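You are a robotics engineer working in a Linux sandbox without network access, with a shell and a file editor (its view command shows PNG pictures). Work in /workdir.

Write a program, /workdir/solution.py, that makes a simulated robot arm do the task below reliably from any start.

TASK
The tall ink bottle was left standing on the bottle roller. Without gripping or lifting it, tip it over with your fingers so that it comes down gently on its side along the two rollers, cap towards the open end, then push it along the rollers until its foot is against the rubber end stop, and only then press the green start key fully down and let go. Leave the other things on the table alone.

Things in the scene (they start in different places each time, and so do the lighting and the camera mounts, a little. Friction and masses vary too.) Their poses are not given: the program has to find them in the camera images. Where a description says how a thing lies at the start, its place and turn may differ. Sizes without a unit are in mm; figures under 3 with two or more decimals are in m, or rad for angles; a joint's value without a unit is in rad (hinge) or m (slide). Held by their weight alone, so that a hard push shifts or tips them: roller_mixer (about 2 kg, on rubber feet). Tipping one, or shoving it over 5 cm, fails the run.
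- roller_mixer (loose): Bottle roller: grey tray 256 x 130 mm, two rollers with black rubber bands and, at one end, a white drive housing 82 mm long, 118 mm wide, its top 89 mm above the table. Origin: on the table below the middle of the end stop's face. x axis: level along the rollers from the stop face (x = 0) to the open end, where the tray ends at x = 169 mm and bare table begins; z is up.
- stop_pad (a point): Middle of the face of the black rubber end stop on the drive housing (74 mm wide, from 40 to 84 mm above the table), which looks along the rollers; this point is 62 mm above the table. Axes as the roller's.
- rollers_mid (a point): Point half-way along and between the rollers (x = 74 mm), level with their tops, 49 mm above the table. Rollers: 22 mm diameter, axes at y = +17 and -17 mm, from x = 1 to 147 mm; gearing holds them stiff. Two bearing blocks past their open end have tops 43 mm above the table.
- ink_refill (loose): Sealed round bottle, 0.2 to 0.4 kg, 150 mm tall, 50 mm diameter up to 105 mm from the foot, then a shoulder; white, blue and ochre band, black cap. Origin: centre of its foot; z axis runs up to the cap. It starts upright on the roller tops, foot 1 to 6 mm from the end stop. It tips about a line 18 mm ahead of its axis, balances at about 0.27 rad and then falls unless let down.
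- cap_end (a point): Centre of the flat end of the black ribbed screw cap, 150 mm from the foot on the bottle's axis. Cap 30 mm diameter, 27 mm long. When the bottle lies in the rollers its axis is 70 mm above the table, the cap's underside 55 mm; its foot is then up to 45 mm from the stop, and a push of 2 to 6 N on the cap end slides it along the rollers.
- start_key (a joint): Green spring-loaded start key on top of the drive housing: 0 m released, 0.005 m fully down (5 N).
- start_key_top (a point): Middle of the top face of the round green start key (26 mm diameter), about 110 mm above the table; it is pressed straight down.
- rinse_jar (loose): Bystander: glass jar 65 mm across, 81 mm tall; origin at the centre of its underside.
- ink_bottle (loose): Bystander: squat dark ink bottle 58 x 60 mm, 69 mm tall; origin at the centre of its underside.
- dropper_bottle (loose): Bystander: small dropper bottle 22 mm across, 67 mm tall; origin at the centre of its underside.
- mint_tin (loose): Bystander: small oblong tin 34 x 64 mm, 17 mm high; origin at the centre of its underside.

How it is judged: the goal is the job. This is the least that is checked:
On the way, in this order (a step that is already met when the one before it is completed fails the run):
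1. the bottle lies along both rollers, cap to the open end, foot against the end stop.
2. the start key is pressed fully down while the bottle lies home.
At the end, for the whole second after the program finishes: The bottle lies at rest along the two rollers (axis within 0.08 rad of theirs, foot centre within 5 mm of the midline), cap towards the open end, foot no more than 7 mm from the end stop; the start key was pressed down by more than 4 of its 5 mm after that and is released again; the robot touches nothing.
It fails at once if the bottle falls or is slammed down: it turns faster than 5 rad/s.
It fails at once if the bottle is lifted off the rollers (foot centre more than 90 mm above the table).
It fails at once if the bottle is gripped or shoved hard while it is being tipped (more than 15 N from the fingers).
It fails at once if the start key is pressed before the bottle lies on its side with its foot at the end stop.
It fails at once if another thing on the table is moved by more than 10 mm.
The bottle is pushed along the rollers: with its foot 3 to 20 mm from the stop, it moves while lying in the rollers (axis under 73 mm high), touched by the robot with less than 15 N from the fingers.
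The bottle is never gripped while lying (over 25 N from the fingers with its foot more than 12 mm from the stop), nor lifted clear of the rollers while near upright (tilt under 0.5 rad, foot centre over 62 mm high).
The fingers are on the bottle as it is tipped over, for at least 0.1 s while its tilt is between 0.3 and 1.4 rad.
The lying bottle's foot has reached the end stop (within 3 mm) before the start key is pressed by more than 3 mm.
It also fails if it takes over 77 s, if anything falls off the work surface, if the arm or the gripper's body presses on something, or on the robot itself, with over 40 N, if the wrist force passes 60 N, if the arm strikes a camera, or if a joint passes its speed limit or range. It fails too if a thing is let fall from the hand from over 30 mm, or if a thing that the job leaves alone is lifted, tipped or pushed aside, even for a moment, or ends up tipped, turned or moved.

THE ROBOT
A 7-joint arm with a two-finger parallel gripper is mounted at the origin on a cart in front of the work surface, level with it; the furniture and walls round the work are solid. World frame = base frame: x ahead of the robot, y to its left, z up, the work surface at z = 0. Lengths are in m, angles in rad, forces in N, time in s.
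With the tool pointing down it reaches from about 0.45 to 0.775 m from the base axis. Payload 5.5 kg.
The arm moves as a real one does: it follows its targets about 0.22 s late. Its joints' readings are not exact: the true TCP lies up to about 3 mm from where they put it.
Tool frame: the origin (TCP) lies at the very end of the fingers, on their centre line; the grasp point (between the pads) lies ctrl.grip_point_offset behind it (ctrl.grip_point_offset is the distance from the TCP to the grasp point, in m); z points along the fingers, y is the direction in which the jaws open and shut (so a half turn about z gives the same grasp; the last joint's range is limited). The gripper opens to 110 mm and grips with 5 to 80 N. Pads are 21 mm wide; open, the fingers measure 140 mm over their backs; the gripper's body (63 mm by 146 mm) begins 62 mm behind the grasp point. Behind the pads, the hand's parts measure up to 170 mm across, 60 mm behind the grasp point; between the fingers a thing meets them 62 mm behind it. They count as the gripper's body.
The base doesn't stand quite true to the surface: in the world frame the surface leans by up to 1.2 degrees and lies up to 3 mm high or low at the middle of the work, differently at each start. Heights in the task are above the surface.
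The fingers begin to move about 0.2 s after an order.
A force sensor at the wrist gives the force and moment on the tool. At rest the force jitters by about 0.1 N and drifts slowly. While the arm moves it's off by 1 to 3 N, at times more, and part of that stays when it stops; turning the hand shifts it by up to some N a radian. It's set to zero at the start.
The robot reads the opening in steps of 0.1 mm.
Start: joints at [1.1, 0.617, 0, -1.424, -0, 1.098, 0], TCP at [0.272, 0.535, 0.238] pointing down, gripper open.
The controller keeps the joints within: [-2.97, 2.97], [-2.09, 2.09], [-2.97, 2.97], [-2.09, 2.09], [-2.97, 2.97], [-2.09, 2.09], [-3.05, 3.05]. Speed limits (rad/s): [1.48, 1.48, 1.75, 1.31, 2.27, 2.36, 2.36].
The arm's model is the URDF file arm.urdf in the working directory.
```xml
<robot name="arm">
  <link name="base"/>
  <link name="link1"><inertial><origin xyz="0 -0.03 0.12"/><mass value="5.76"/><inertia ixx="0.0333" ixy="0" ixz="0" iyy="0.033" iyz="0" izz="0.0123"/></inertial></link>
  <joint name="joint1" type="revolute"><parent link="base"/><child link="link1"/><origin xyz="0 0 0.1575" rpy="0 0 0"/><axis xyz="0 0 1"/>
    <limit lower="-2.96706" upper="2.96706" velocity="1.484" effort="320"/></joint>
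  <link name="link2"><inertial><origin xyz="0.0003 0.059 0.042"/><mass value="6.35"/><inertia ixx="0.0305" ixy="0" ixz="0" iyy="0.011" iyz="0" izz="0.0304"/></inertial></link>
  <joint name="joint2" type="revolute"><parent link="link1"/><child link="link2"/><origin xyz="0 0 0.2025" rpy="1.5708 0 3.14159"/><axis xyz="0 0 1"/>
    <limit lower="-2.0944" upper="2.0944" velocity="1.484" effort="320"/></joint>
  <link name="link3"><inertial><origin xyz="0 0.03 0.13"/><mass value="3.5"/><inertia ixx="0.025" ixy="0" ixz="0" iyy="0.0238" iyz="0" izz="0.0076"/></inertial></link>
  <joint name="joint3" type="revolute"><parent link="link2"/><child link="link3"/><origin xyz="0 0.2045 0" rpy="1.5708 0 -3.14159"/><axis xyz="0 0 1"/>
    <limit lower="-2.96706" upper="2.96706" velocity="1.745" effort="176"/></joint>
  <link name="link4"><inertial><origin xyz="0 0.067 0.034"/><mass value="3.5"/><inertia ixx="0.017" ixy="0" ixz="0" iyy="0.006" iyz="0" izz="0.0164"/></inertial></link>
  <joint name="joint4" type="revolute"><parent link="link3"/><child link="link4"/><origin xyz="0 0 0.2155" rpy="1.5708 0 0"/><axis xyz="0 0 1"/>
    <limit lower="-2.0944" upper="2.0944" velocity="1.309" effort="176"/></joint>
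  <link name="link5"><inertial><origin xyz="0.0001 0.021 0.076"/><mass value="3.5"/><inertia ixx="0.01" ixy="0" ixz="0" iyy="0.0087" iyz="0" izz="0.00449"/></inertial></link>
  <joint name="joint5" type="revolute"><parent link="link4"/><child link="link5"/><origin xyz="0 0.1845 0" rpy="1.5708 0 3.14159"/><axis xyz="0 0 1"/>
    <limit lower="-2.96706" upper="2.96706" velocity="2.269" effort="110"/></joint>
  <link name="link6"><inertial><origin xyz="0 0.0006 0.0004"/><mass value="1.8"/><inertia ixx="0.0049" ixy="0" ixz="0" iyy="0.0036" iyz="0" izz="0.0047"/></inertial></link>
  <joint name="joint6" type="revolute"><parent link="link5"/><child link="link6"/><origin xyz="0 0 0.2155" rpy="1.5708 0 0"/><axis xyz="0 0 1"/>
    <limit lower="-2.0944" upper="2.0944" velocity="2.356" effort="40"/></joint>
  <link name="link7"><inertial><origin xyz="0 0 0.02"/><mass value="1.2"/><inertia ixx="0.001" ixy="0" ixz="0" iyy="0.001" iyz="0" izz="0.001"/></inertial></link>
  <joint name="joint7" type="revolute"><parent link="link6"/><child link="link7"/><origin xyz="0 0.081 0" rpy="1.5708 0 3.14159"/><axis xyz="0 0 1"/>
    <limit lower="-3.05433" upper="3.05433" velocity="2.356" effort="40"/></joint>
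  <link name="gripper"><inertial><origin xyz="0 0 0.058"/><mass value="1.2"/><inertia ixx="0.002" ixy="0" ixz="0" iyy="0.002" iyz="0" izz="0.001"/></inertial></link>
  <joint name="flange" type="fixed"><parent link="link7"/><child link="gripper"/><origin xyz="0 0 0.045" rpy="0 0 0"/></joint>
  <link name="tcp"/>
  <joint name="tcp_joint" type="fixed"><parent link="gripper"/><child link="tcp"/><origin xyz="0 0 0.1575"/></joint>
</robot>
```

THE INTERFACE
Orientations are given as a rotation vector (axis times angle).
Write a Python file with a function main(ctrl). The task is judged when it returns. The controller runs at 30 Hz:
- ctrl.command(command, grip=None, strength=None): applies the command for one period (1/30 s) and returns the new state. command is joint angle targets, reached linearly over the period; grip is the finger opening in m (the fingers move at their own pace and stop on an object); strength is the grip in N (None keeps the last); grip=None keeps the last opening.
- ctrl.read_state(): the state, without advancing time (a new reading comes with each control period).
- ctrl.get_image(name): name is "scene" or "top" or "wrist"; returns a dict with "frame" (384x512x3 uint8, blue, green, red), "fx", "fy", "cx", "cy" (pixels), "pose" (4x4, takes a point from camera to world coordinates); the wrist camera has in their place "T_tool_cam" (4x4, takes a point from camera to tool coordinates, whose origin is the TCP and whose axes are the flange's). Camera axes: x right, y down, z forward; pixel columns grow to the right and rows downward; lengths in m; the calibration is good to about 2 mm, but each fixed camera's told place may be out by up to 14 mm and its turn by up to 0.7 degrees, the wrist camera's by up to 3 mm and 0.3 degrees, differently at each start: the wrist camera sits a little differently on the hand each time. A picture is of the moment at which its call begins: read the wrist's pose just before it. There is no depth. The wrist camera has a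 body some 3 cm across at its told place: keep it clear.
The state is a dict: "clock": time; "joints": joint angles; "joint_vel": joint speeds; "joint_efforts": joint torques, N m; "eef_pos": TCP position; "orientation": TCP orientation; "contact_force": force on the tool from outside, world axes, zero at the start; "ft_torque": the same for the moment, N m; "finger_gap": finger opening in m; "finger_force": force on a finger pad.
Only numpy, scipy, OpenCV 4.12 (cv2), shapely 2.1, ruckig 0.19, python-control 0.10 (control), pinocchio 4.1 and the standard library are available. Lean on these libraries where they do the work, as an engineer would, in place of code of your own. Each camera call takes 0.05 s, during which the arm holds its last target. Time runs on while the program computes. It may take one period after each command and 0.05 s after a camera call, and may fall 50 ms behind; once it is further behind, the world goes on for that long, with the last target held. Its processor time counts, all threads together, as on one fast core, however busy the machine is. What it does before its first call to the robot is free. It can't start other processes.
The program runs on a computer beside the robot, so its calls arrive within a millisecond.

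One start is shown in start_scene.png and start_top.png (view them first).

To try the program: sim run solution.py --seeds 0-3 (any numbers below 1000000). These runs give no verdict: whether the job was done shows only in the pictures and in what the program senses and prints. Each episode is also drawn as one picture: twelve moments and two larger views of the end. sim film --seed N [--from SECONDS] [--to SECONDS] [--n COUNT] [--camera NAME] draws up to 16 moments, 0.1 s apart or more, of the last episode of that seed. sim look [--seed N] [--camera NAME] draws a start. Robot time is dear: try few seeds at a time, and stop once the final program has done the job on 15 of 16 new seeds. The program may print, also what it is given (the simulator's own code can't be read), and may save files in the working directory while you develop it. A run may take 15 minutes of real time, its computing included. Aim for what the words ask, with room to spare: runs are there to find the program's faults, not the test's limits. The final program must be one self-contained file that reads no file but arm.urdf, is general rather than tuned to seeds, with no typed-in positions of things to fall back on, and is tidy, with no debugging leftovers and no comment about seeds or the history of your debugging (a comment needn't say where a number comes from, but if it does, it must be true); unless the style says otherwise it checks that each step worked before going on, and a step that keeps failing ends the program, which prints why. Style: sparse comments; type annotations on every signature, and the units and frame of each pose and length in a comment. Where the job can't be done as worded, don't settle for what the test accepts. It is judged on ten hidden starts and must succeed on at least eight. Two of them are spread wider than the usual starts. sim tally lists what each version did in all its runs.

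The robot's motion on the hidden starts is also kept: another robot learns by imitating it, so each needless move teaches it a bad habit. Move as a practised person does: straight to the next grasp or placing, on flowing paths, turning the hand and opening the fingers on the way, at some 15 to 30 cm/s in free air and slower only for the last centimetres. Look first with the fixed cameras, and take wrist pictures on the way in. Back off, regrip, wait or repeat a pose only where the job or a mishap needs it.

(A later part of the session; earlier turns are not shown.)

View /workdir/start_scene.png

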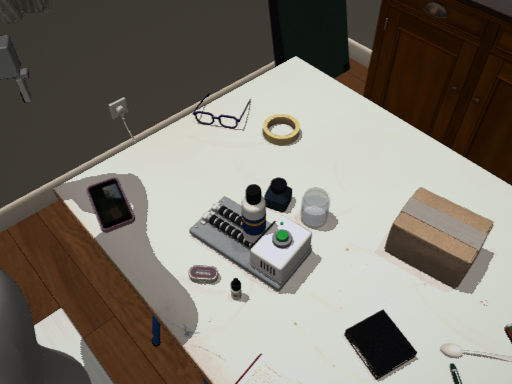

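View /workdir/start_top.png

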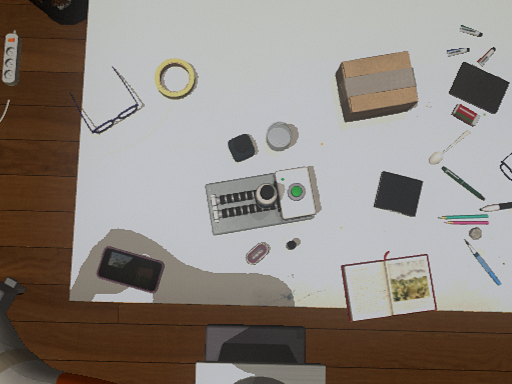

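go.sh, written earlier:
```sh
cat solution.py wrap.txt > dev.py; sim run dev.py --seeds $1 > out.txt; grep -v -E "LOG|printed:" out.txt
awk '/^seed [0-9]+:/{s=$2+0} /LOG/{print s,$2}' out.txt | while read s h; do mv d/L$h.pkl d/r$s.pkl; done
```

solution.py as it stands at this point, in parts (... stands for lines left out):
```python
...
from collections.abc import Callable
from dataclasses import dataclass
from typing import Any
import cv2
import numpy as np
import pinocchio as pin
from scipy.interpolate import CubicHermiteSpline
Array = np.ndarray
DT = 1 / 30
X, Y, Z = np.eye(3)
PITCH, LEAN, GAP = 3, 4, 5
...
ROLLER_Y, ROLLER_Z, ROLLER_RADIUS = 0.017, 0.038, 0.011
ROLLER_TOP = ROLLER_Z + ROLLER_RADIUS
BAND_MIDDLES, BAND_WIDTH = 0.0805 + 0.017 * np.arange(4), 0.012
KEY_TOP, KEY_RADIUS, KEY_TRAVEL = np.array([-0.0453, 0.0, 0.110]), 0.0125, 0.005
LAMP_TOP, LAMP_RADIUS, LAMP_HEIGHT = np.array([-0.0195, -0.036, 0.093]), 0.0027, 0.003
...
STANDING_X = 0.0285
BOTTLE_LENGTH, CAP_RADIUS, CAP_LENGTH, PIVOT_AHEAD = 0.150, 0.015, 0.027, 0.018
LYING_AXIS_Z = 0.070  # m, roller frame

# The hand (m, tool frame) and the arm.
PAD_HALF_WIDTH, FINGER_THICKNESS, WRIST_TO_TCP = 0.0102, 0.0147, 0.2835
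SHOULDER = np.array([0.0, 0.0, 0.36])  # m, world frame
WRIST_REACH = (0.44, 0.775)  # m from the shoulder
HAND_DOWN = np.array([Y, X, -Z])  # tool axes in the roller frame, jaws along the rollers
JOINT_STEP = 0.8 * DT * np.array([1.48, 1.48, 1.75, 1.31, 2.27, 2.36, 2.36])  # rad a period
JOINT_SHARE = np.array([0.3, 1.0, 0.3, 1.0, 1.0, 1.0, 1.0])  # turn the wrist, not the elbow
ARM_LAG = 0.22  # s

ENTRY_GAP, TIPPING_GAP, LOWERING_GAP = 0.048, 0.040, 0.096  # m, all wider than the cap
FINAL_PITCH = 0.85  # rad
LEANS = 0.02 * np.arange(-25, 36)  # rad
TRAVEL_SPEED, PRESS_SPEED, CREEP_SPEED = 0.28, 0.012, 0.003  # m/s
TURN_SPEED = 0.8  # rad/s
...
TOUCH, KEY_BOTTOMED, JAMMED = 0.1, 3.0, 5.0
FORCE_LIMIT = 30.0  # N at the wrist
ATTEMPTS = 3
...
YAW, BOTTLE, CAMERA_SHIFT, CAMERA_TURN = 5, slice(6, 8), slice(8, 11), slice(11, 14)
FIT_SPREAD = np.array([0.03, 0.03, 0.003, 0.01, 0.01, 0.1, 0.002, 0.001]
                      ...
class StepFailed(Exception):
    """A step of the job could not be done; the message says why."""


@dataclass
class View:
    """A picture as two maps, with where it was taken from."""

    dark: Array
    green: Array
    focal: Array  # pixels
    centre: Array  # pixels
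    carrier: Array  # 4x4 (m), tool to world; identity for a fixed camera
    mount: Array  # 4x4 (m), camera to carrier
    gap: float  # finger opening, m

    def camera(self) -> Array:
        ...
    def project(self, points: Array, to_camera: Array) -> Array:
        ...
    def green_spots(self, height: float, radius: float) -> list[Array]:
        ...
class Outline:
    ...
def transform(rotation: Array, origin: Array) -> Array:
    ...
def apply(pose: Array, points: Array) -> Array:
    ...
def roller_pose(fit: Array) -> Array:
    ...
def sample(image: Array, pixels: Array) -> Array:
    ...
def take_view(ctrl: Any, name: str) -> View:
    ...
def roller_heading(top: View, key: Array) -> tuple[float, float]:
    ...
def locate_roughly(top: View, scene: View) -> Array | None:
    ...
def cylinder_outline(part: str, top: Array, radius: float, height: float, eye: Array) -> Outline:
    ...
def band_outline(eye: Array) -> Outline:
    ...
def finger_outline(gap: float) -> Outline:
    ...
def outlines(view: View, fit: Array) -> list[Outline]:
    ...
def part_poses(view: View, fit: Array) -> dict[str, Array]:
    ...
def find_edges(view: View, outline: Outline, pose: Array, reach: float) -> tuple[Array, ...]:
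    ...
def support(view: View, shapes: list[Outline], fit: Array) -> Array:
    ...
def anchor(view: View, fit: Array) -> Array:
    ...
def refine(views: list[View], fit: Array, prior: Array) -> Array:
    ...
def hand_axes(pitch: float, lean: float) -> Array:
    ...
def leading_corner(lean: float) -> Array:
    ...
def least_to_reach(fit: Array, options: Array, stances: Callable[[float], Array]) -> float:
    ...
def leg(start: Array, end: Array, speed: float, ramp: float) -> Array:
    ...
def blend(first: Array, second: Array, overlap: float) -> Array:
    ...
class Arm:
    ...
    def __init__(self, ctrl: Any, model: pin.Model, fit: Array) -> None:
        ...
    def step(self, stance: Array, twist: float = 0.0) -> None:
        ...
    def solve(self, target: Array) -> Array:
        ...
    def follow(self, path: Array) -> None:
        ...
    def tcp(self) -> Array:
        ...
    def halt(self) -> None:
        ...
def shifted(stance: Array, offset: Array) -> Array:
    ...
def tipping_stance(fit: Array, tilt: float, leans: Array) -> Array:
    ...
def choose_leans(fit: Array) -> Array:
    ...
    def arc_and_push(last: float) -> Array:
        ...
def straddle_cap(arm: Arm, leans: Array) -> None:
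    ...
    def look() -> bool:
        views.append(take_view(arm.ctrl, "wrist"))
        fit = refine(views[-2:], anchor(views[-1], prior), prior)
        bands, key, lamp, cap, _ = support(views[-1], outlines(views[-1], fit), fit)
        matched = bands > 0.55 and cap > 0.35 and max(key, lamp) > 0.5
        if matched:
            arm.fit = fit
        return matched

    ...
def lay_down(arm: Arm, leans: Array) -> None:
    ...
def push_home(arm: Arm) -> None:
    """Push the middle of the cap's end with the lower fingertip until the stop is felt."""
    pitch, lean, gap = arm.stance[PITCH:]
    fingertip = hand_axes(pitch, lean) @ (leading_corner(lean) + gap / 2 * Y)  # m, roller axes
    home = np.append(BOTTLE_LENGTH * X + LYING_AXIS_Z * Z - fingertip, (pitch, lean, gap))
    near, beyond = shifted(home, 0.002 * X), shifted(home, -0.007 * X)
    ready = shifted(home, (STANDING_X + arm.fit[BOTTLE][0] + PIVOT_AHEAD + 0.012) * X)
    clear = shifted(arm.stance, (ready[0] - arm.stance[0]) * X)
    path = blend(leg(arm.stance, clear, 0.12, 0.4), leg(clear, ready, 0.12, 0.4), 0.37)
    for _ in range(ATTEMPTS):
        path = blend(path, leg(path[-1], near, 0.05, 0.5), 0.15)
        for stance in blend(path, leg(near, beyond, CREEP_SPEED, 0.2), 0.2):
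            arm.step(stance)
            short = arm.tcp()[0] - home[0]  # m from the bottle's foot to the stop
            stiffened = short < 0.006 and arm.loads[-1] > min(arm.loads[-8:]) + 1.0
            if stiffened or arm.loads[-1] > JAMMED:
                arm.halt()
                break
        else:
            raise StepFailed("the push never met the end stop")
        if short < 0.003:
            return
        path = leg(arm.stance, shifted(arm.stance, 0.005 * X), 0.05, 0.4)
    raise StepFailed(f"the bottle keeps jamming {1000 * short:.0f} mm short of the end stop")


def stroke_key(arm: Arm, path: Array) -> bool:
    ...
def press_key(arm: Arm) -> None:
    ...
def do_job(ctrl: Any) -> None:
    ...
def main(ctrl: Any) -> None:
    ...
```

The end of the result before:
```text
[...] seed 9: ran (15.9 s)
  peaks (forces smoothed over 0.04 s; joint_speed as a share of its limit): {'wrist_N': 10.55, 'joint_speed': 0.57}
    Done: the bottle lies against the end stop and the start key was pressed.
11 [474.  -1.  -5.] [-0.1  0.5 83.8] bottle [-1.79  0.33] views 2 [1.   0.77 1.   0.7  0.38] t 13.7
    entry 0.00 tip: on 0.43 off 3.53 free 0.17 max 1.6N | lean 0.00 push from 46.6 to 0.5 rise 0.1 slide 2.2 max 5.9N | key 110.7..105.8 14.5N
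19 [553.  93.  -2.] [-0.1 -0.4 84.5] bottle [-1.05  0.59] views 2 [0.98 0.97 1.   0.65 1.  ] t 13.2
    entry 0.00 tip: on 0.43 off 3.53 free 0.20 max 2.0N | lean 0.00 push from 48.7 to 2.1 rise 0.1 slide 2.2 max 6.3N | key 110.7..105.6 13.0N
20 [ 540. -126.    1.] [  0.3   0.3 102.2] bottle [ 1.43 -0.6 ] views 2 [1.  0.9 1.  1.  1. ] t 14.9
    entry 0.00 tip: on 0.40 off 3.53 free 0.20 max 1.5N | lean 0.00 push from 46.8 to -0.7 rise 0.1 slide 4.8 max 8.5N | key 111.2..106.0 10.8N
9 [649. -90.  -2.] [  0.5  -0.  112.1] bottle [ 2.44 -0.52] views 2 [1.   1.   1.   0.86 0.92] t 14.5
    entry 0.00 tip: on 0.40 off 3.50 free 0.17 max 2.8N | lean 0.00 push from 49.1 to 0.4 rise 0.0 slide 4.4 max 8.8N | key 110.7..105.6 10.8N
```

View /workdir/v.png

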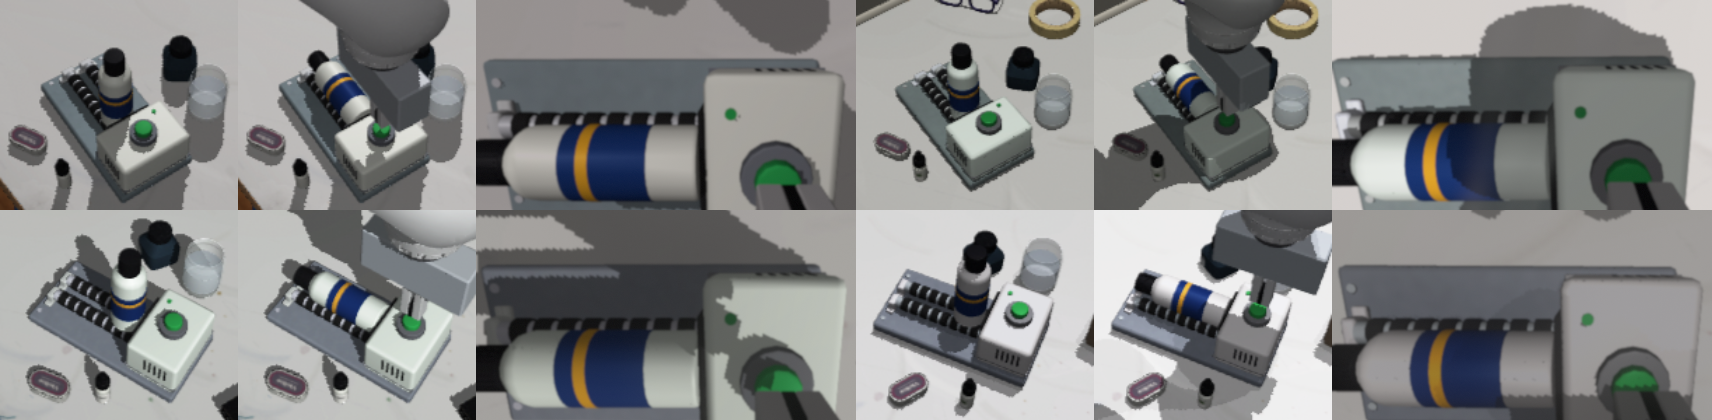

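```bash
cd /workdir; python3 - <<'E'
s=open('solution.py').read()
def rep(a,b):
    global s
    assert a in s,a
    s=s.replace(a,b)
rep("shifted(home, 0.002 * X), shifted(home, -0.007 * X)","shifted(home, 0.003 * X), shifted(home, -0.008 * X)")
rep("short < 0.006 and","short < 0.008 and"); rep("if short < 0.003:","if short < 0.005:")
rep("# m from the bottle's foot to the stop","# m from the foot to where the stop was seen")
rep("""    dark: Array
    green: Array
""","""    dark: Array  # negated grey level
    green: Array  # green in excess of red and blue
""")
rep("WRIST_REACH = (0.44, 0.775)","WRIST_REACH = (0.44, 0.78)")
open('solution.py','w').write(s)
E
sed -n '1,62p;265,420p' solution.py; awk 'length>100' solution.py; sh go.sh 30-32 | grep -v drawn; python3 st.py 30 31 32
```

```text
"""Lay the ink bottle down on the roller, push it home and press the start key.

The open fingers straddle the cap: the rear one nudges the bottle past its balance,
the front one carries it down and then pushes it to the end stop.

Units are m, rad, s and N. Roller frame: origin on the table below the end stop's face,
x along the rollers to the open end, z up.
A "stance" is [x, y, z, pitch, lean, gap]: the TCP (m, roller frame), the hand's tilt towards
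the open end and then about its jaw axis towards +y (rad), and the finger opening (m).
"""
from collections.abc import Callable
from dataclasses import dataclass
from typing import Any

import cv2
import numpy as np
import pinocchio as pin
from scipy.interpolate import CubicHermiteSpline

Array = np.ndarray

DT = 1 / 30
X, Y, Z = np.eye(3)
PITCH, LEAN, GAP = 3, 4, 5

# The roller (m, roller frame).
ROLLER_Y, ROLLER_Z, ROLLER_RADIUS = 0.017, 0.038, 0.011
ROLLER_TOP = ROLLER_Z + ROLLER_RADIUS
BAND_MIDDLES, BAND_WIDTH = 0.0805 + 0.017 * np.arange(4), 0.012
KEY_TOP, KEY_RADIUS, KEY_TRAVEL = np.array([-0.0453, 0.0, 0.110]), 0.0125, 0.005
LAMP_TOP, LAMP_RADIUS, LAMP_HEIGHT = np.array([-0.0195, -0.036, 0.093]), 0.0027, 0.003

# The bottle (m): its upright axis along roller x, then sizes from its own axis or foot.
STANDING_X = 0.0285
BOTTLE_LENGTH, CAP_RADIUS, CAP_LENGTH, PIVOT_AHEAD = 0.150, 0.015, 0.027, 0.018
LYING_AXIS_Z = 0.070  # m, roller frame

# The hand (m, tool frame) and the arm.
PAD_HALF_WIDTH, FINGER_THICKNESS, WRIST_TO_TCP = 0.0102, 0.0147, 0.2835
SHOULDER = np.array([0.0, 0.0, 0.36])  # m, world frame
WRIST_REACH = (0.44, 0.78)  # m from the shoulder
HAND_DOWN = np.array([Y, X, -Z])  # tool axes in the roller frame, jaws along the rollers
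JOINT_STEP = 0.8 * DT * np.array([1.48, 1.48, 1.75, 1.31, 2.27, 2.36, 2.36])  # rad a period
JOINT_SHARE = np.array([0.3, 1.0, 0.3, 1.0, 1.0, 1.0, 1.0])  # turn the wrist, not the elbow
ARM_LAG = 0.22  # s

ENTRY_GAP, TIPPING_GAP, LOWERING_GAP = 0.048, 0.040, 0.096  # m, all wider than the cap
FINAL_PITCH = 0.85  # rad
LEANS = 0.02 * np.arange(-25, 36)  # rad
TRAVEL_SPEED, PRESS_SPEED, CREEP_SPEED = 0.28, 0.012, 0.003  # m/s
TURN_SPEED = 0.8  # rad/s
# Readings (N) of the finger force, which shows half of the load on the two fingers together.
TOUCH, KEY_BOTTOMED, JAMMED = 0.1, 3.0, 5.0
FORCE_LIMIT = 30.0  # N at the wrist
ATTEMPTS = 3

# A fit is: roller origin (m, world), its roll, pitch and yaw (rad, world), the bottle's
# offset from STANDING_X (m, roller x and y), the wrist camera's shift (m) and turn (rad) in
# its own frame. FIT_SPREAD is how far each may plausibly be from the first guess.
YAW, BOTTLE, CAMERA_SHIFT, CAMERA_TURN = 5, slice(6, 8), slice(8, 11), slice(11, 14)
FIT_SPREAD = np.array([0.03, 0.03, 0.003, 0.01, 0.01, 0.1, 0.002, 0.001]
                      + [0.002] * 3 + [0.005] * 3)
                    candidates.append(moved)
    shapes = outlines(view, fit)[:3]
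    return max(candidates, key=lambda guess: support(view, shapes, guess) @ (3, 1, 1))


def refine(views: list[View], fit: Array, prior: Array) -> Array:
    """Robust Gauss-Newton fit of the model's outlines to the edges in wrist pictures."""
    shapes = [outlines(view, fit) for view in views]
    for reach in (9.0, 6.0, 4.0, 3.0, 2.5):
        hessian, gradient = np.eye(len(fit)), (prior - fit) / FIT_SPREAD
        for view, group in zip(views, shapes):
            poses = part_poses(view, fit)
            nudged = [part_poses(view, fit + nudge) for nudge in 1e-3 * np.diag(FIT_SPREAD)]
            for shape in group:
                search = min(reach, 4.0) if shape.part == "bands" else reach
                normals, offsets, found = find_edges(view, shape, poses[shape.part], search)
                shifts = np.array([view.project(shape.points, p[shape.part]) for p in nudged])
                shifts -= view.project(shape.points, poses[shape.part])
                slopes = 1e3 * np.sum(shifts * normals, axis=2)
                weights = found / (1 + (offsets / (0.4 * reach)) ** 2) ** 2
                hessian += (slopes * weights) @ slopes.T
                gradient += (slopes * weights) @ offsets
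        fit = fit + FIT_SPREAD * np.linalg.solve(hessian, gradient)
    return fit


def hand_axes(pitch: float, lean: float) -> Array:
    """Tool axes in the roller frame; lean (rad) leaves the planes of the pads unchanged."""
    return pin.exp3(pitch * Y) @ pin.exp3(-lean * X) @ HAND_DOWN


def leading_corner(lean: float) -> Array:
    """Offset (m, tool frame) along a fingertip to where it touches first at this lean (rad)."""
    return np.clip(lean / 0.06, -1.0, 1.0) * PAD_HALF_WIDTH * X


def least_to_reach(fit: Array, options: Array, stances: Callable[[float], Array]) -> float:
    """The option nearest zero whose stances keep the wrist in easy reach, or nearly so."""
    roller, misses = roller_pose(fit), []
    for option in sorted(options, key=abs):
        wrists = np.array([stance[:3] - WRIST_TO_TCP * hand_axes(*stance[PITCH:GAP])[:, 2]
                           for stance in np.atleast_2d(stances(option))])
        spans = np.linalg.norm(apply(roller, wrists) - SHOULDER, axis=1)
        miss = np.abs(spans - np.clip(spans, *WRIST_REACH)).max()  # m
        if miss == 0:
            return option
        misses.append((miss, option))
    miss, option = min(misses)
    if miss > 0.02:
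        raise StepFailed("the roller is out of the arm's reach")
    return option


def leg(start: Array, end: Array, speed: float, ramp: float) -> Array:
    """Stances, one a period, along a line at up to speed (m/s), easing over ramp (s)."""
    change = end - start
    cruise = max(np.linalg.norm(change[:3]) / speed,
                 np.linalg.norm(change[PITCH:GAP]) / TURN_SPEED, DT)
    pace = np.convolve(np.ones(round(cruise / DT)), np.hanning(round(ramp / DT) + 2)[1:-1])
    return start + np.outer(np.cumsum(pace) / pace.sum(), change)


def blend(first: Array, second: Array, overlap: float) -> Array:
    """Join two runs of stances, starting the second one overlap (s) early to round the corner."""
    count = min(round(overlap / DT), len(first), len(second))
    joined = np.vstack([first, second[count:]])
    joined[len(first) - count:len(first)] += second[:count] - first[-1]
    return joined


class Arm:
    """Follows stances in the roller frame, easing over to each new fit of that frame."""

    def __init__(self, ctrl: Any, model: pin.Model, fit: Array) -> None:
        self.ctrl, self.model, self.data = ctrl, model, model.createData()
        self.state = ctrl.read_state()
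        self.joints = np.array(self.state["joints"])
        self.fit = self.eased_once = self.eased = fit
        tcp = apply(np.linalg.inv(roller_pose(fit)), self.state["eef_pos"])
        self.stance = np.append(tcp, (0.0, 0.0, self.state["finger_gap"]))
        self.loads = [0.0]  # finger force, N, one a period

    def step(self, stance: Array, twist: float = 0.0) -> None:
        """Command a stance for one period, with the hand turned by twist (rad) about roller z."""
        self.eased_once = self.eased_once + 0.3 * (self.fit - self.eased_once)
        self.eased = self.eased + 0.3 * (self.eased_once - self.eased)
        axes = pin.exp3(twist * Z) @ hand_axes(stance[PITCH], stance[LEAN])
        change = self.solve(roller_pose(self.eased) @ transform(axes, stance[:3])) - self.joints
        self.joints = self.joints + change / max(1.0, np.max(np.abs(change) / JOINT_STEP))
        self.stance = stance.copy()
        self.state = self.ctrl.command(self.joints, grip=float(stance[GAP]), strength=10.0)
        self.loads.append(self.state["finger_force"])
        if np.linalg.norm(self.state["contact_force"]) > FORCE_LIMIT:
            self.ctrl.command(self.state["joints"])
            raise StepFailed("the hand ran into something")

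    def solve(self, target: Array) -> Array:
        """Joint angles (rad) nearest the last ones that put the TCP at target (4x4, m, world)."""
        joints, frame = self.joints.copy(), self.model.getFrameId("tcp")
        for _ in range(20):
            jacobian = pin.computeFrameJacobian(self.model, self.data, joints, frame,
                                                pin.LOCAL_WORLD_ALIGNED)
            pose = pin.updateFramePlacement(self.model, self.data, frame)
            error = np.append(target[:3, 3] - pose.translation,
                              pin.log3(target[:3, :3] @ pose.rotation.T))
            room = self.model.upperPositionLimit - np.abs(joints)
            if np.abs(error).max() < 1e-5 and room.min() > 0.02:
                return joints
            weighted = jacobian * JOINT_SHARE * np.clip(room / 0.4, 0.05, 1.0)
            joints += weighted.T @ np.linalg.solve(weighted @ jacobian.T + 1e-5 * np.eye(6), error)
        raise StepFailed("the arm cannot reach the next pose")

    def follow(self, path: Array) -> None:
        for stance in path:
            self.step(stance)

    def tcp(self) -> Array:
        """The measured TCP (m, roller frame)."""
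        return apply(np.linalg.inv(roller_pose(self.fit)), self.state["eef_pos"])

    def halt(self) -> None:
        """Go on from where the hand is, dropping the lead that its targets have over it."""
        self.stance[:3] = self.tcp()


def shifted(stance: Array, offset: Array) -> Array:
    """The stance moved by offset (m, roller frame)."""
    return stance + np.append(offset, np.zeros(3))


def tipping_stance(fit: Array, tilt: float, leans: Array) -> Array:
    """The stance around the cap at this bottle tilt (rad); leans (rad) are the first and last."""
    share = min(tilt / (np.pi / 2), 1.0)
    pitch, lean = FINAL_PITCH * share, leans[0] + share * (leans[1] - leans[0])
    # Narrow while the cap changes pads, then wide so that the rear finger clears the shoulder.
    gap = np.interp(tilt, (0.0, 0.05, 0.5, 1.45),
                    (ENTRY_GAP, TIPPING_GAP, TIPPING_GAP, LOWERING_GAP))
    play = np.interp(tilt, (0.0, 0.7), (ENTRY_GAP / 2 - CAP_RADIUS, 0.0))  # m, cap to front pad
    depth = 0.014 + 0.002 * share  # m from the fingertips to the cap's rim
    pivot = np.append(fit[BOTTLE], ROLLER_TOP) + (STANDING_X + PIVOT_AHEAD) * X
    rim = pivot + pin.exp3(tilt * Y) @ ((CAP_RADIUS - PIVOT_AHEAD) * X + BOTTLE_LENGTH * Z)
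    tcp = rim + hand_axes(pitch, lean) @ ((play - gap / 2) * Y + depth * Z)
    return np.append(tcp, (pitch, lean, gap))


def choose_leans(fit: Array) -> Array:
    """The hand's lean (rad) at the upright bottle and at the lying one."""
    first = least_to_reach(fit, LEANS, lambda lean: tipping_stance(fit, 0.0, np.full(2, lean)))

    def arc_and_push(last: float) -> Array:
        arc = [tipping_stance(fit, tilt, np.array([first, last])) for tilt in (0.8, 1.2, 1.6)]
        return np.array(arc + [shifted(arc[-1], 0.035 * (Z - X))])

    return np.array([first, least_to_reach(fit, LEANS, arc_and_push)])


seed 30: ran (15.93 s)
  peaks (forces smoothed over 0.04 s; joint_speed as a share of its limit): {'wrist_N': 9.04, 'joint_speed': 0.47}
    Done: the bottle lies against the end stop and the start key was pressed.
seed 31: ran (16.2 s)
  peaks (forces smoothed over 0.04 s; joint_speed as a share of its limit): {'wrist_N': 10.52, 'joint_speed': 0.48}
    Done: the bottle lies against the end stop and the start key was pressed.
seed 32: ran (15.7 s)
  peaks (forces smoothed over 0.04 s; joint_speed as a share of its limit): {'wrist_N': 12.75, 'joint_speed': 0.66}
    Done: the bottle lies against the end stop and the start key was pressed.
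3 run
30 [644.  20.  -2.] [ -0.2   0.3 104.4] bottle [1.58 0.39] views 2 [1.   0.97 1.   0.62 1.  ] t 14.5
    entry 0.00 tip: on 0.43 off 3.57 free 0.17 max 1.5N | lean 0.00 push from 49.8 to 0.2 rise 0.1 slide 3.3 max 7.3N | key 111.2..106.0 9.5N
31 [644. -49.   0.] [ -0.1   0.2 100.4] bottle [ 1.38 -0.27] views 2 [1.   0.9  1.   0.95 0.96] t 14.8
    entry 0.00 tip: on 0.40 off 3.50 free 0.20 max 1.8N | lean 0.00 push from 49.6 to 0.3 rise 0.1 slide 3.9 max 7.1N | key 110.2..105.0 11.0N
32 [498. -96.  -1.] [-0.  -0.1 94.6] bottle [0.36 0.4 ] views 2 [1.   1.   1.   0.57 0.83] t 14.3
    entry 0.00 tip: on 0.43 off 3.57 free 0.17 max 2.2N | lean 0.00 push from 50.2 to 0.9 rise 0.1 slide 4.5 max 8.9N | key 111.2..106.2 13.5N
```

```bash
cd /workdir; sed -i 's/matched = bands > 0.55 and cap > 0.35 and max(key, lamp) > 0.5/# A finger may hide half of the cap, and the bottle either the key or the lamp.\n        matched = bands > 0.55 and cap > 0.25 and max(key, lamp) > 0.5/' solution.py; grep -n -B2 -A2 "matched = " solution.py; sim run solution.py --seeds 1000-1007 | grep -v printed: | tee f1.txt
```

```text
428-        bands, key, lamp, cap, _ = support(views[-1], outlines(views[-1], fit), fit)
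429-        # A finger may hide half of the cap, and the bottle either the key or the lamp.
430:        matched = bands > 0.55 and cap > 0.25 and max(key, lamp) > 0.5
431-        if matched:
432-            arm.fit = fit
seed 1000: ran (16.1 s)
  peaks (forces smoothed over 0.04 s; joint_speed as a share of its limit): {'wrist_N': 10.79, 'joint_speed': 0.57}
    Done: the bottle lies against the end stop and the start key was pressed.
seed 1001: ran (16.1 s)
  peaks (forces smoothed over 0.04 s; joint_speed as a share of its limit): {'wrist_N': 10.29, 'joint_speed': 0.73}
    Done: the bottle lies against the end stop and the start key was pressed.
seed 1002: ran (15.3 s)
  peaks (forces smoothed over 0.04 s; joint_speed as a share of its limit): {'wrist_N': 12.53, 'joint_speed': 0.66}
    Done: the bottle lies against the end stop and the start key was pressed.
seed 1003: ran (16.33 s)
  peaks (forces smoothed over 0.04 s; joint_speed as a share of its limit): {'wrist_N': 12.75, 'joint_speed': 0.74}
    Done: the bottle lies against the end stop and the start key was pressed.
seed 1004: ran (16.57 s)
  peaks (forces smoothed over 0.04 s; joint_speed as a share of its limit): {'wrist_N': 10.49, 'joint_speed': 0.58}
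    Done: the bottle lies against the end stop and the start key was pressed.
seed 1005: ran (16.1 s)
  peaks (forces smoothed over 0.04 s; joint_speed as a share of its limit): {'wrist_N': 11.59, 'joint_speed': 0.62}
    Done: the bottle lies against the end stop and the start key was pressed.
seed 1006: ran (16.1 s)
  peaks (forces smoothed over 0.04 s; joint_speed as a share of its limit): {'wrist_N': 10.49, 'joint_speed': 0.5}
    Done: the bottle lies against the end stop and the start key was pressed.
seed 1007: ran (16.3 s)
  peaks (forces smoothed over 0.04 s; joint_speed as a share of its limit): {'wrist_N': 12.52, 'joint_speed': 0.61}
    Done: the bottle lies against the end stop and the start key was pressed.
seed 1000 drawn, picture: /workdir/pics/film_53_1000.png
seed 1001 drawn, picture: /workdir/pics/film_53_1001.png
seed 1002 drawn, picture: /workdir/pics/film_53_1002.png
seed 1003 drawn, picture: /workdir/pics/film_53_1003.png
seed 1004 drawn, picture: /workdir/pics/film_53_1004.png
seed 1005 drawn, picture: /workdir/pics/film_53_1005.png
seed 1006 drawn, picture: /workdir/pics/film_53_1006.png
seed 1007 drawn, picture: /workdir/pics/film_53_1007.png
8 run
```

```bash
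cd /workdir; sim run solution.py --seeds 1008-1015 | grep -v -E "printed:|drawn" | tee f2.txt
python3 - <<'E'
import cv2,glob,numpy as np
for n,ss in (('v.png',range(1000,1008)),('v2.png',range(1008,1016))):
    R=[]
    for s in ss:
        f=cv2.imread(glob.glob(f'pics/film_*_{s}.png')[0])
        a=cv2.resize(np.vstack([f[65:195,85:235],f[450+65:450+195,985:1135]]),(195,338))
        r=np.hstack([a,cv2.resize(f[675:,:1100],(825,338))]); cv2.putText(r,str(s),(5,18),0,.6,(0,0,255),2); R.append(r)
    cv2.imwrite(n,np.vstack([np.hstack(R[i:i+2]) for i in range(0,8,2)]))
E
sim film --seed 1003 --from 4.6 --to 7.7 --n 16 --camera wrist; sim tally
```

View /workdir/v.png

View /workdir/v2.png

```text
seed 1008: ran (15.87 s)
  peaks (forces smoothed over 0.04 s; joint_speed as a share of its limit): {'wrist_N': 11.76, 'joint_speed': 0.74}
    Done: the bottle lies against the end stop and the start key was pressed.
seed 1009: ran (16.13 s)
  peaks (forces smoothed over 0.04 s; joint_speed as a share of its limit): {'wrist_N': 11.06, 'joint_speed': 0.67}
    Done: the bottle lies against the end stop and the start key was pressed.
seed 1010: ran (15.47 s)
  peaks (forces smoothed over 0.04 s; joint_speed as a share of its limit): {'wrist_N': 12.48, 'joint_speed': 0.79}
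    Done: the bottle lies against the end stop and the start key was pressed.
seed 1011: ran (16.13 s)
  peaks (forces smoothed over 0.04 s; joint_speed as a share of its limit): {'wrist_N': 10.4, 'joint_speed': 0.56}
    Done: the bottle lies against the end stop and the start key was pressed.
seed 1012: ran (15.73 s)
  peaks (forces smoothed over 0.04 s; joint_speed as a share of its limit): {'wrist_N': 12.04, 'joint_speed': 0.67}
    Done: the bottle lies against the end stop and the start key was pressed.
seed 1013: ran (16.23 s)
  peaks (forces smoothed over 0.04 s; joint_speed as a share of its limit): {'wrist_N': 9.9, 'joint_speed': 0.45}
    Done: the bottle lies against the end stop and the start key was pressed.
seed 1014: ran (16.37 s)
  peaks (forces smoothed over 0.04 s; joint_speed as a share of its limit): {'wrist_N': 13.33, 'joint_speed': 0.76}
    Done: the bottle lies against the end stop and the start key was pressed.
seed 1015: ran (16.07 s)
  peaks (forces smoothed over 0.04 s; joint_speed as a share of its limit): {'wrist_N': 9.42, 'joint_speed': 0.49}
    Done: the bottle lies against the end stop and the start key was pressed.
8 run
picture: /workdir/pics/part_1_1003.png
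version 1, grab.py: 2 runs, on seeds 0-1; peak wrist force 0 N, highest fall 0 mm, largest shift of a thing to be left alone 0 mm
version 2, grab.py: 24 runs, on seeds 0-23; peak wrist force 0 N, highest fall 0 mm, largest shift of a thing to be left alone 0 mm
version 3, ex.py: 1 runs, on seeds 2; peak wrist force 64 N, highest fall 0 mm, largest shift of a thing to be left alone 0 mm
version 4, ex.py: 4 runs, on seeds 2,9,19-20; peak wrist force 5 N, highest fall 0 mm, largest shift of a thing to be left alone 0 mm
version 5, dev.py: 1 runs, on seeds 2; peak wrist force 60 N, highest fall 0 mm, largest shift of a thing to be left alone 0 mm
version 6, dev.py: 3 runs, on seeds 0-2; peak wrist force 26 N, highest fall 0 mm, largest shift of a thing to be left alone 0 mm
version 7, dev.py: 3 runs, on seeds 0-2; peak wrist force 11 N, highest fall 0 mm, largest shift of a thing to be left alone 0 mm
version 8, dev.py: 4 runs, on seeds 9,11,19-20; peak wrist force 14 N, highest fall 0 mm, largest shift of a thing to be left alone 0 mm
version 9, dev.py: 3 runs, on seeds 30-32; peak wrist force 13 N, highest fall 0 mm, largest shift of a thing to be left alone 0 mm
version 10, solution.py as it stands: 16 runs, on seeds 1000-1015; peak wrist force 13 N, highest fall 0 mm, largest shift of a thing to be left alone 0 mm
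```

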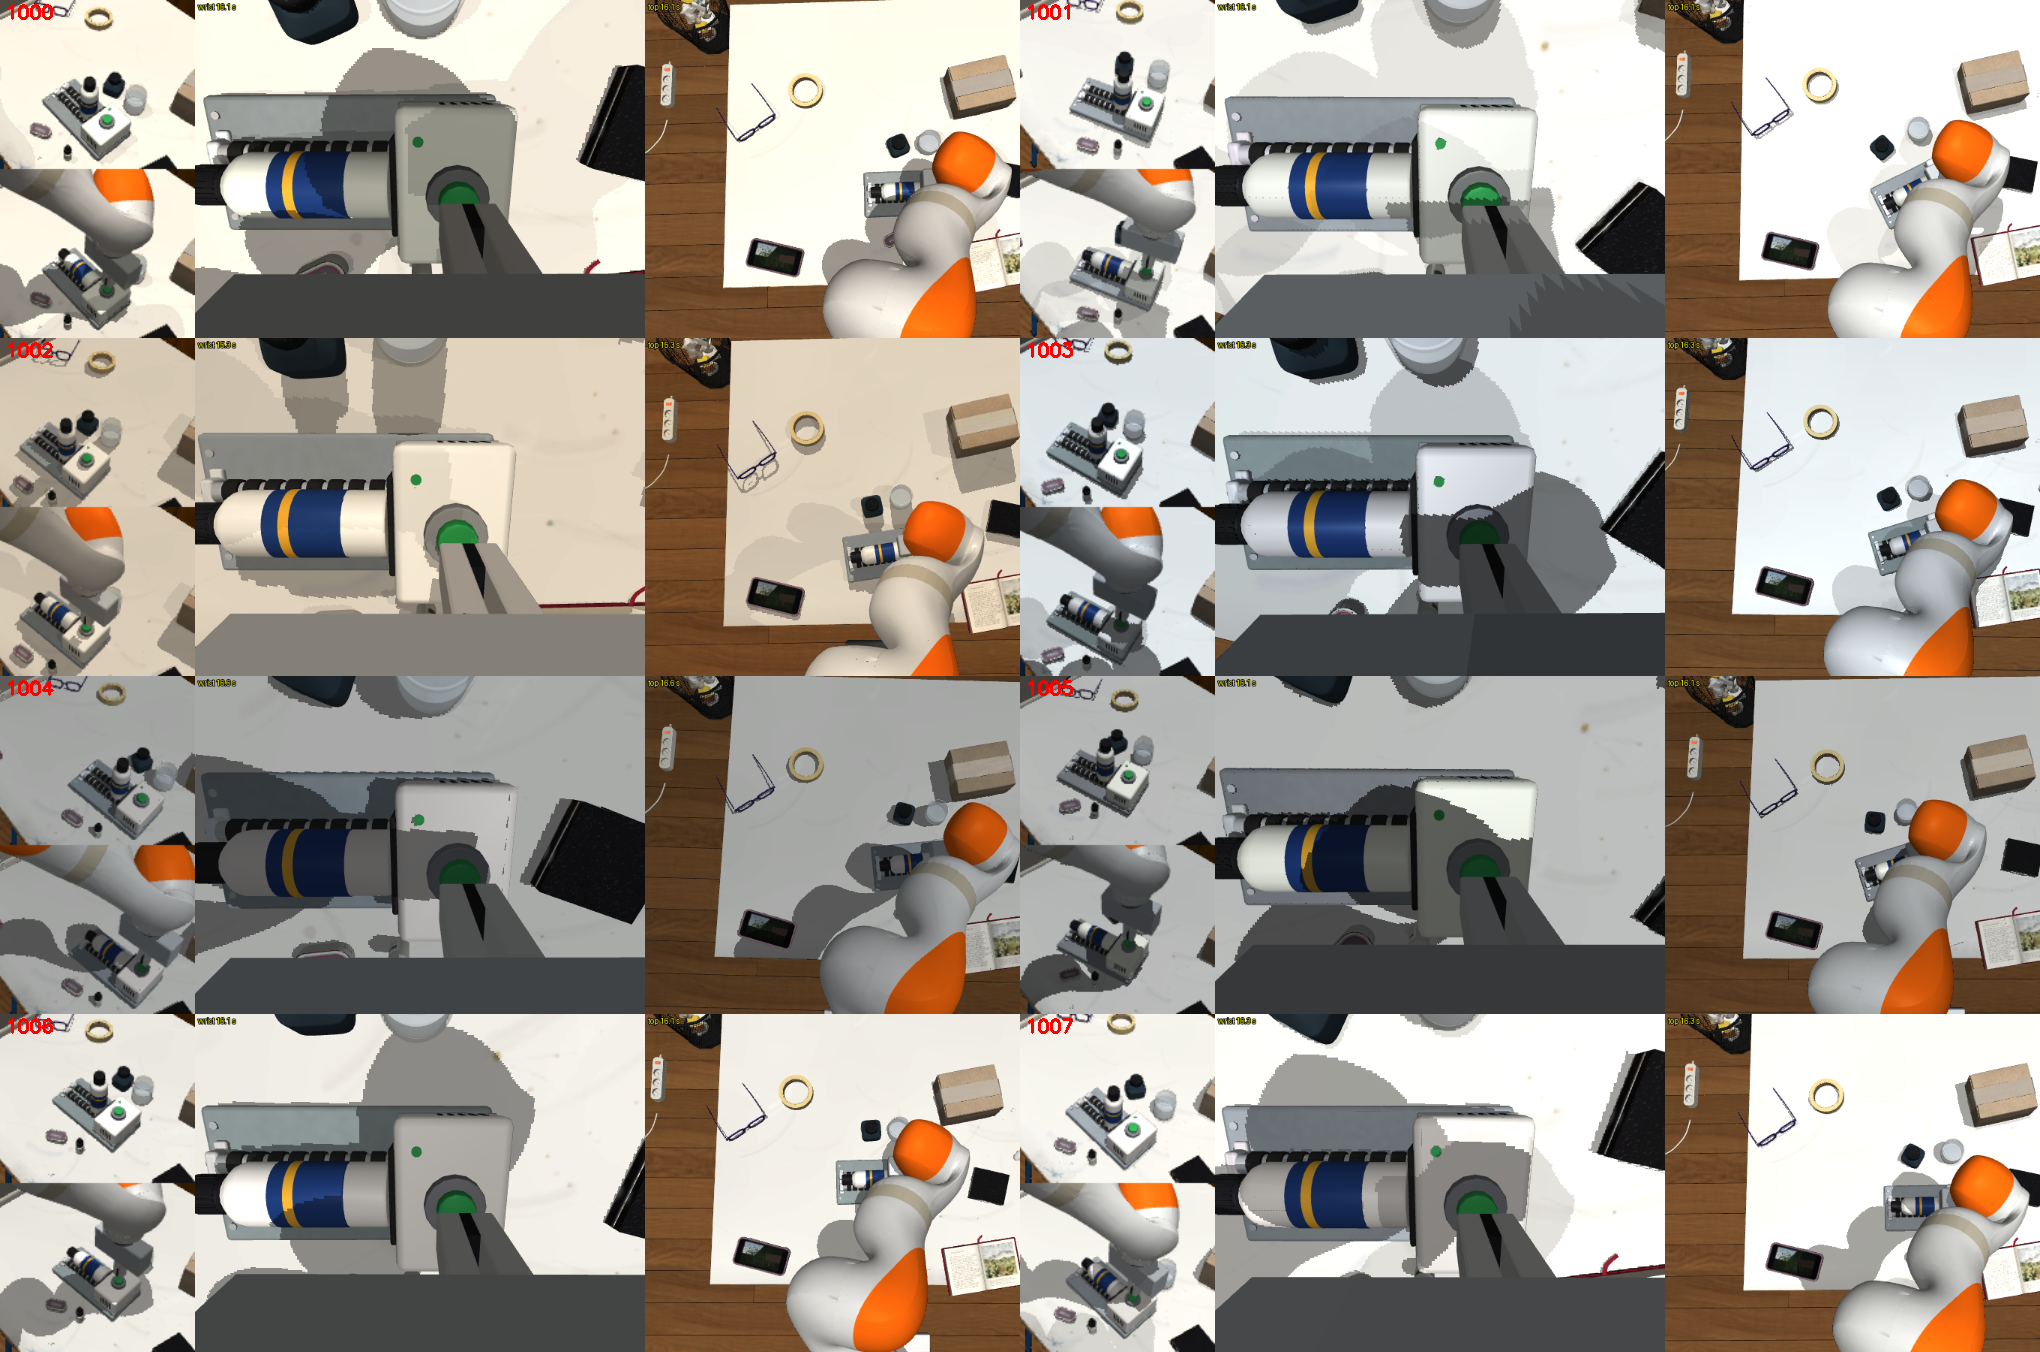

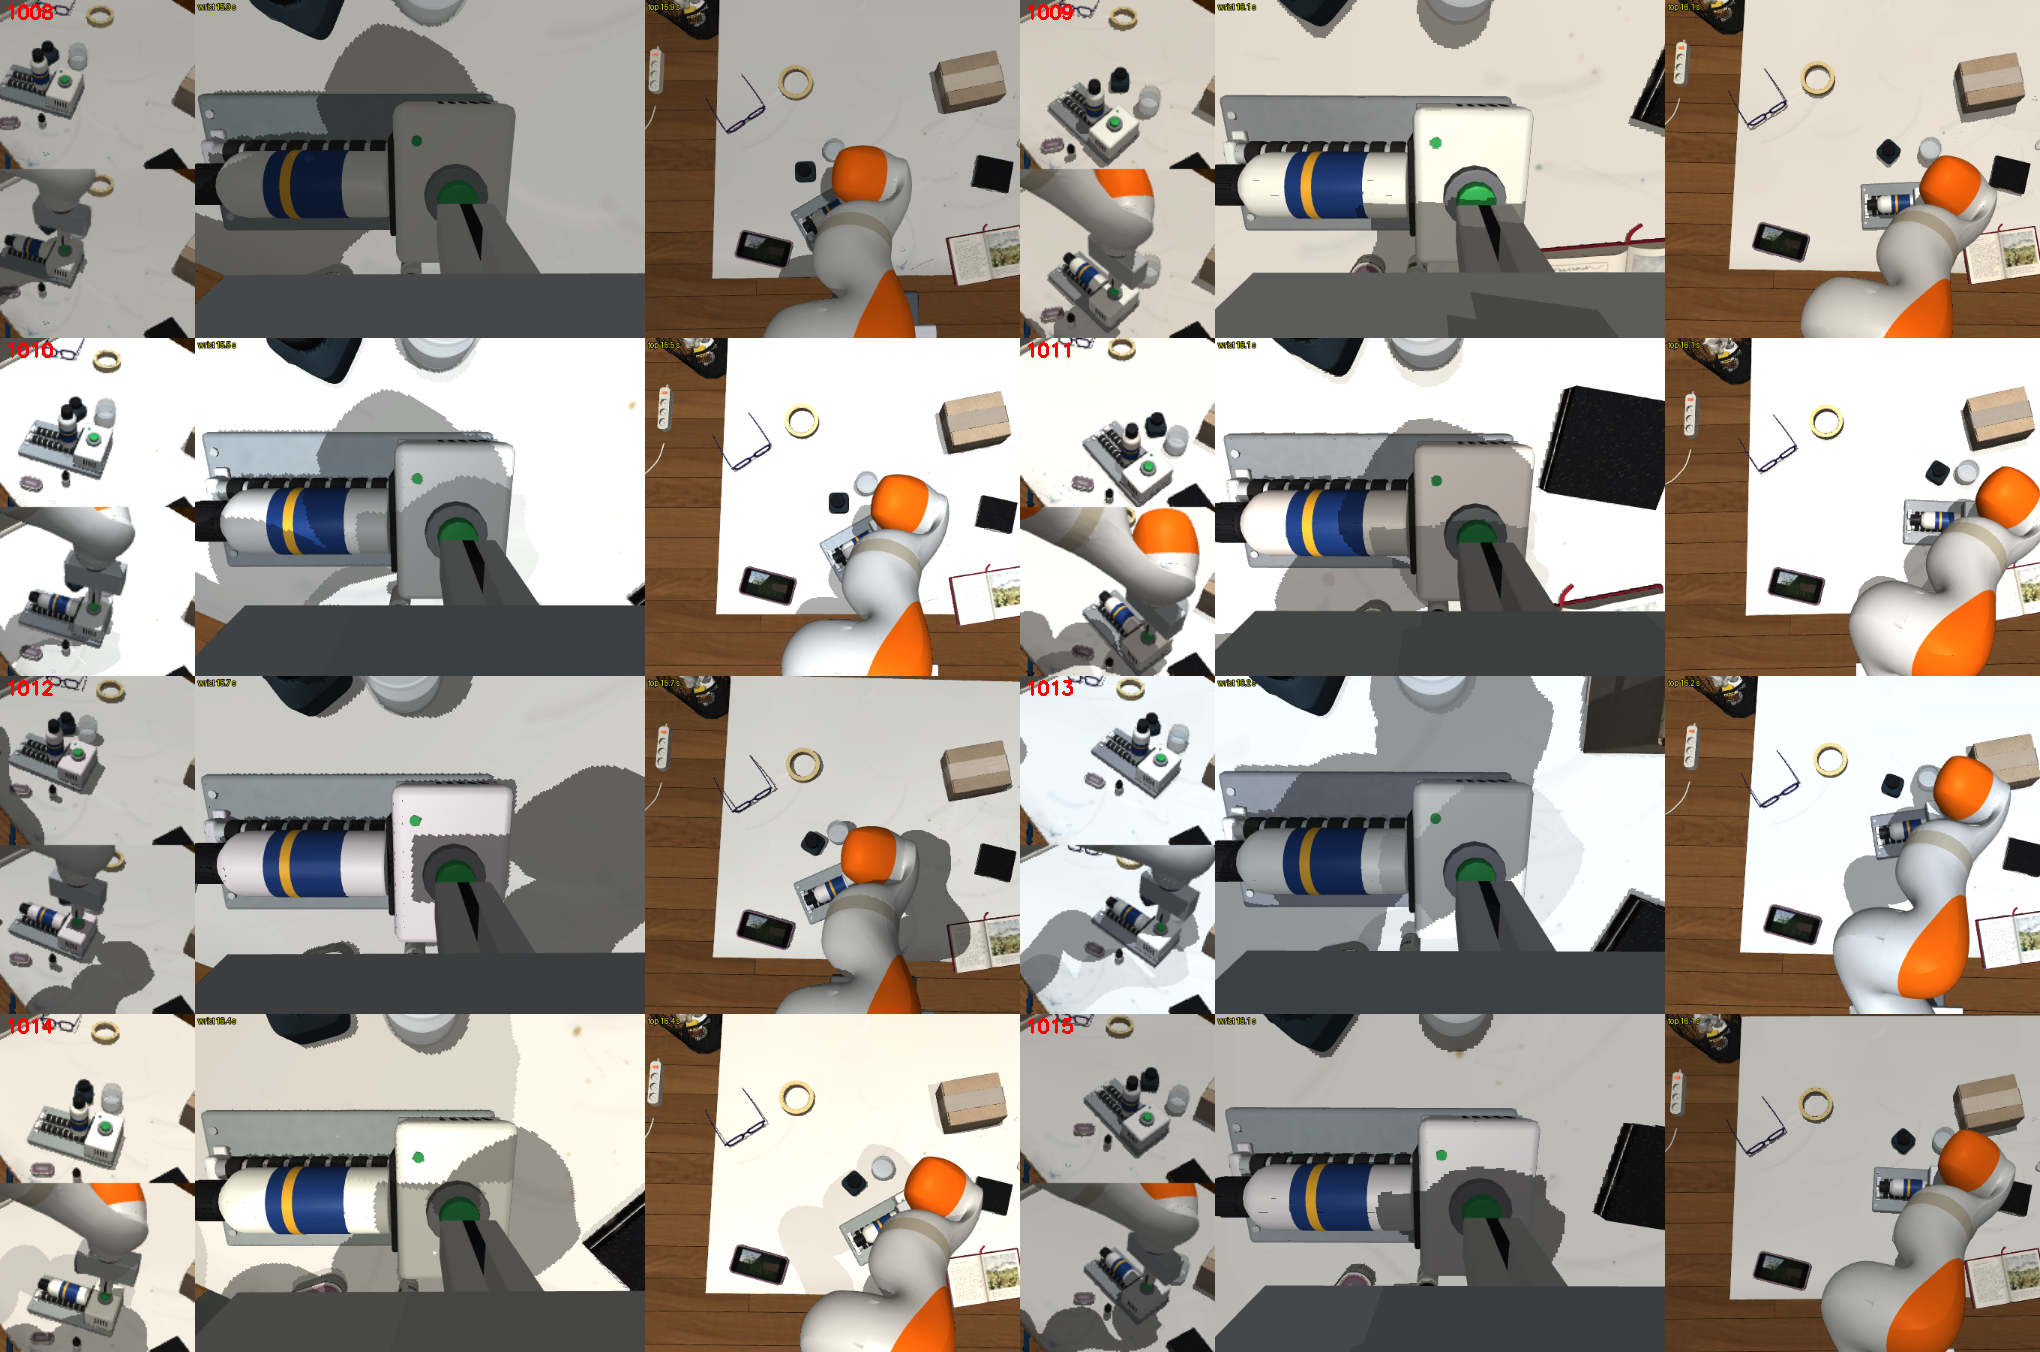

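View /workdir/pics/part_1_1003.png

```bash
cd /workdir; mkdir -p scratch; mv d base.py cal.py dev.py ex.py grab.py kin.py mont.py ov.py pl.py pz.py st.py t[1-4].py go.sh motion.txt wrap.txt out.txt f1.txt f2.txt m_*.png p.png v.png v2.png scratch/; ls; grep -n -i -E "print|seed|pickle|open\(" solution.py; sim tally | tail -1
```

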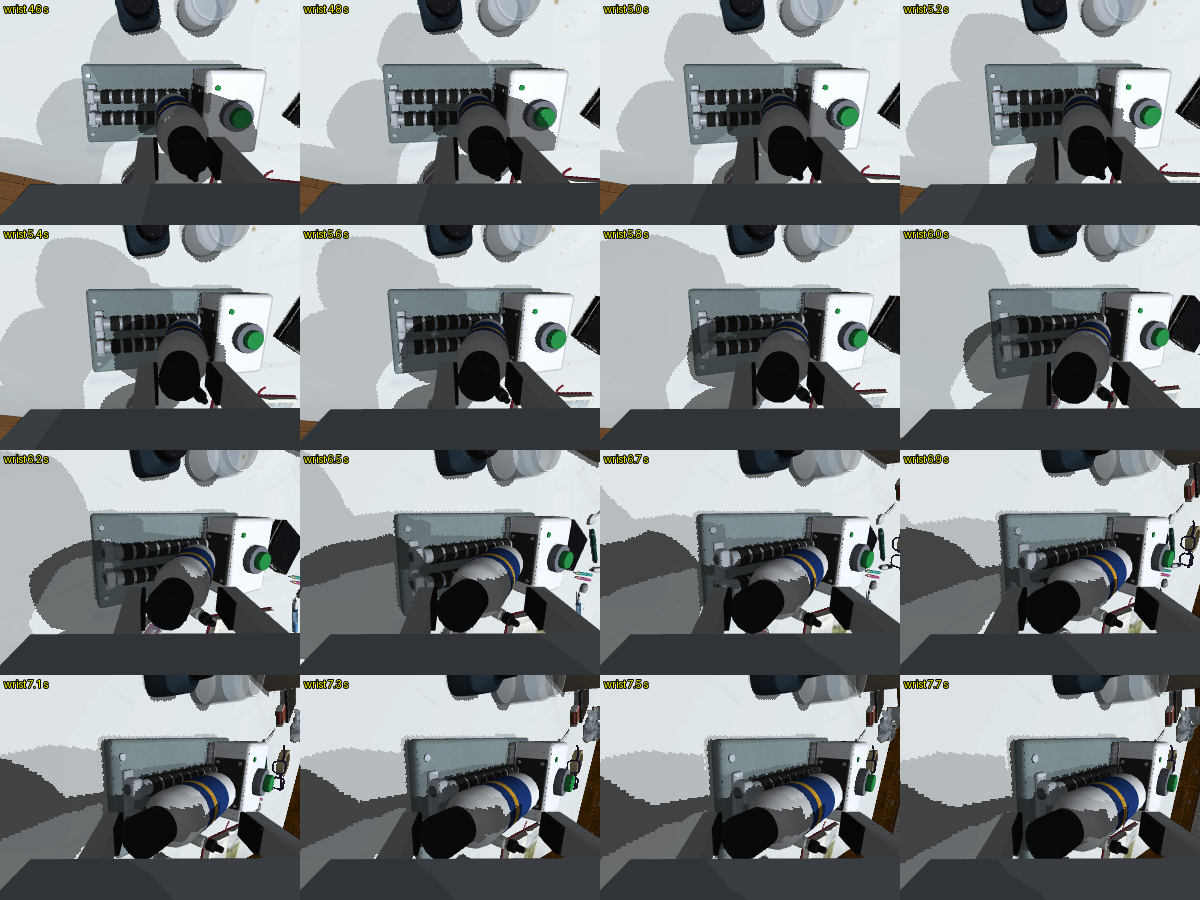

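```text
arm.urdf
pics
scratch
solution.py
start_scene.png
start_top.png
566:        print(f"Stopped: {reason}.")
568:        print("Done: the bottle lies against the end stop and the start key was pressed.")
version 10, solution.py as it stands: 16 runs, on seeds 1000-1015; peak wrist force 13 N, highest fall 0 mm, largest shift of a thing to be left alone 0 mm
```

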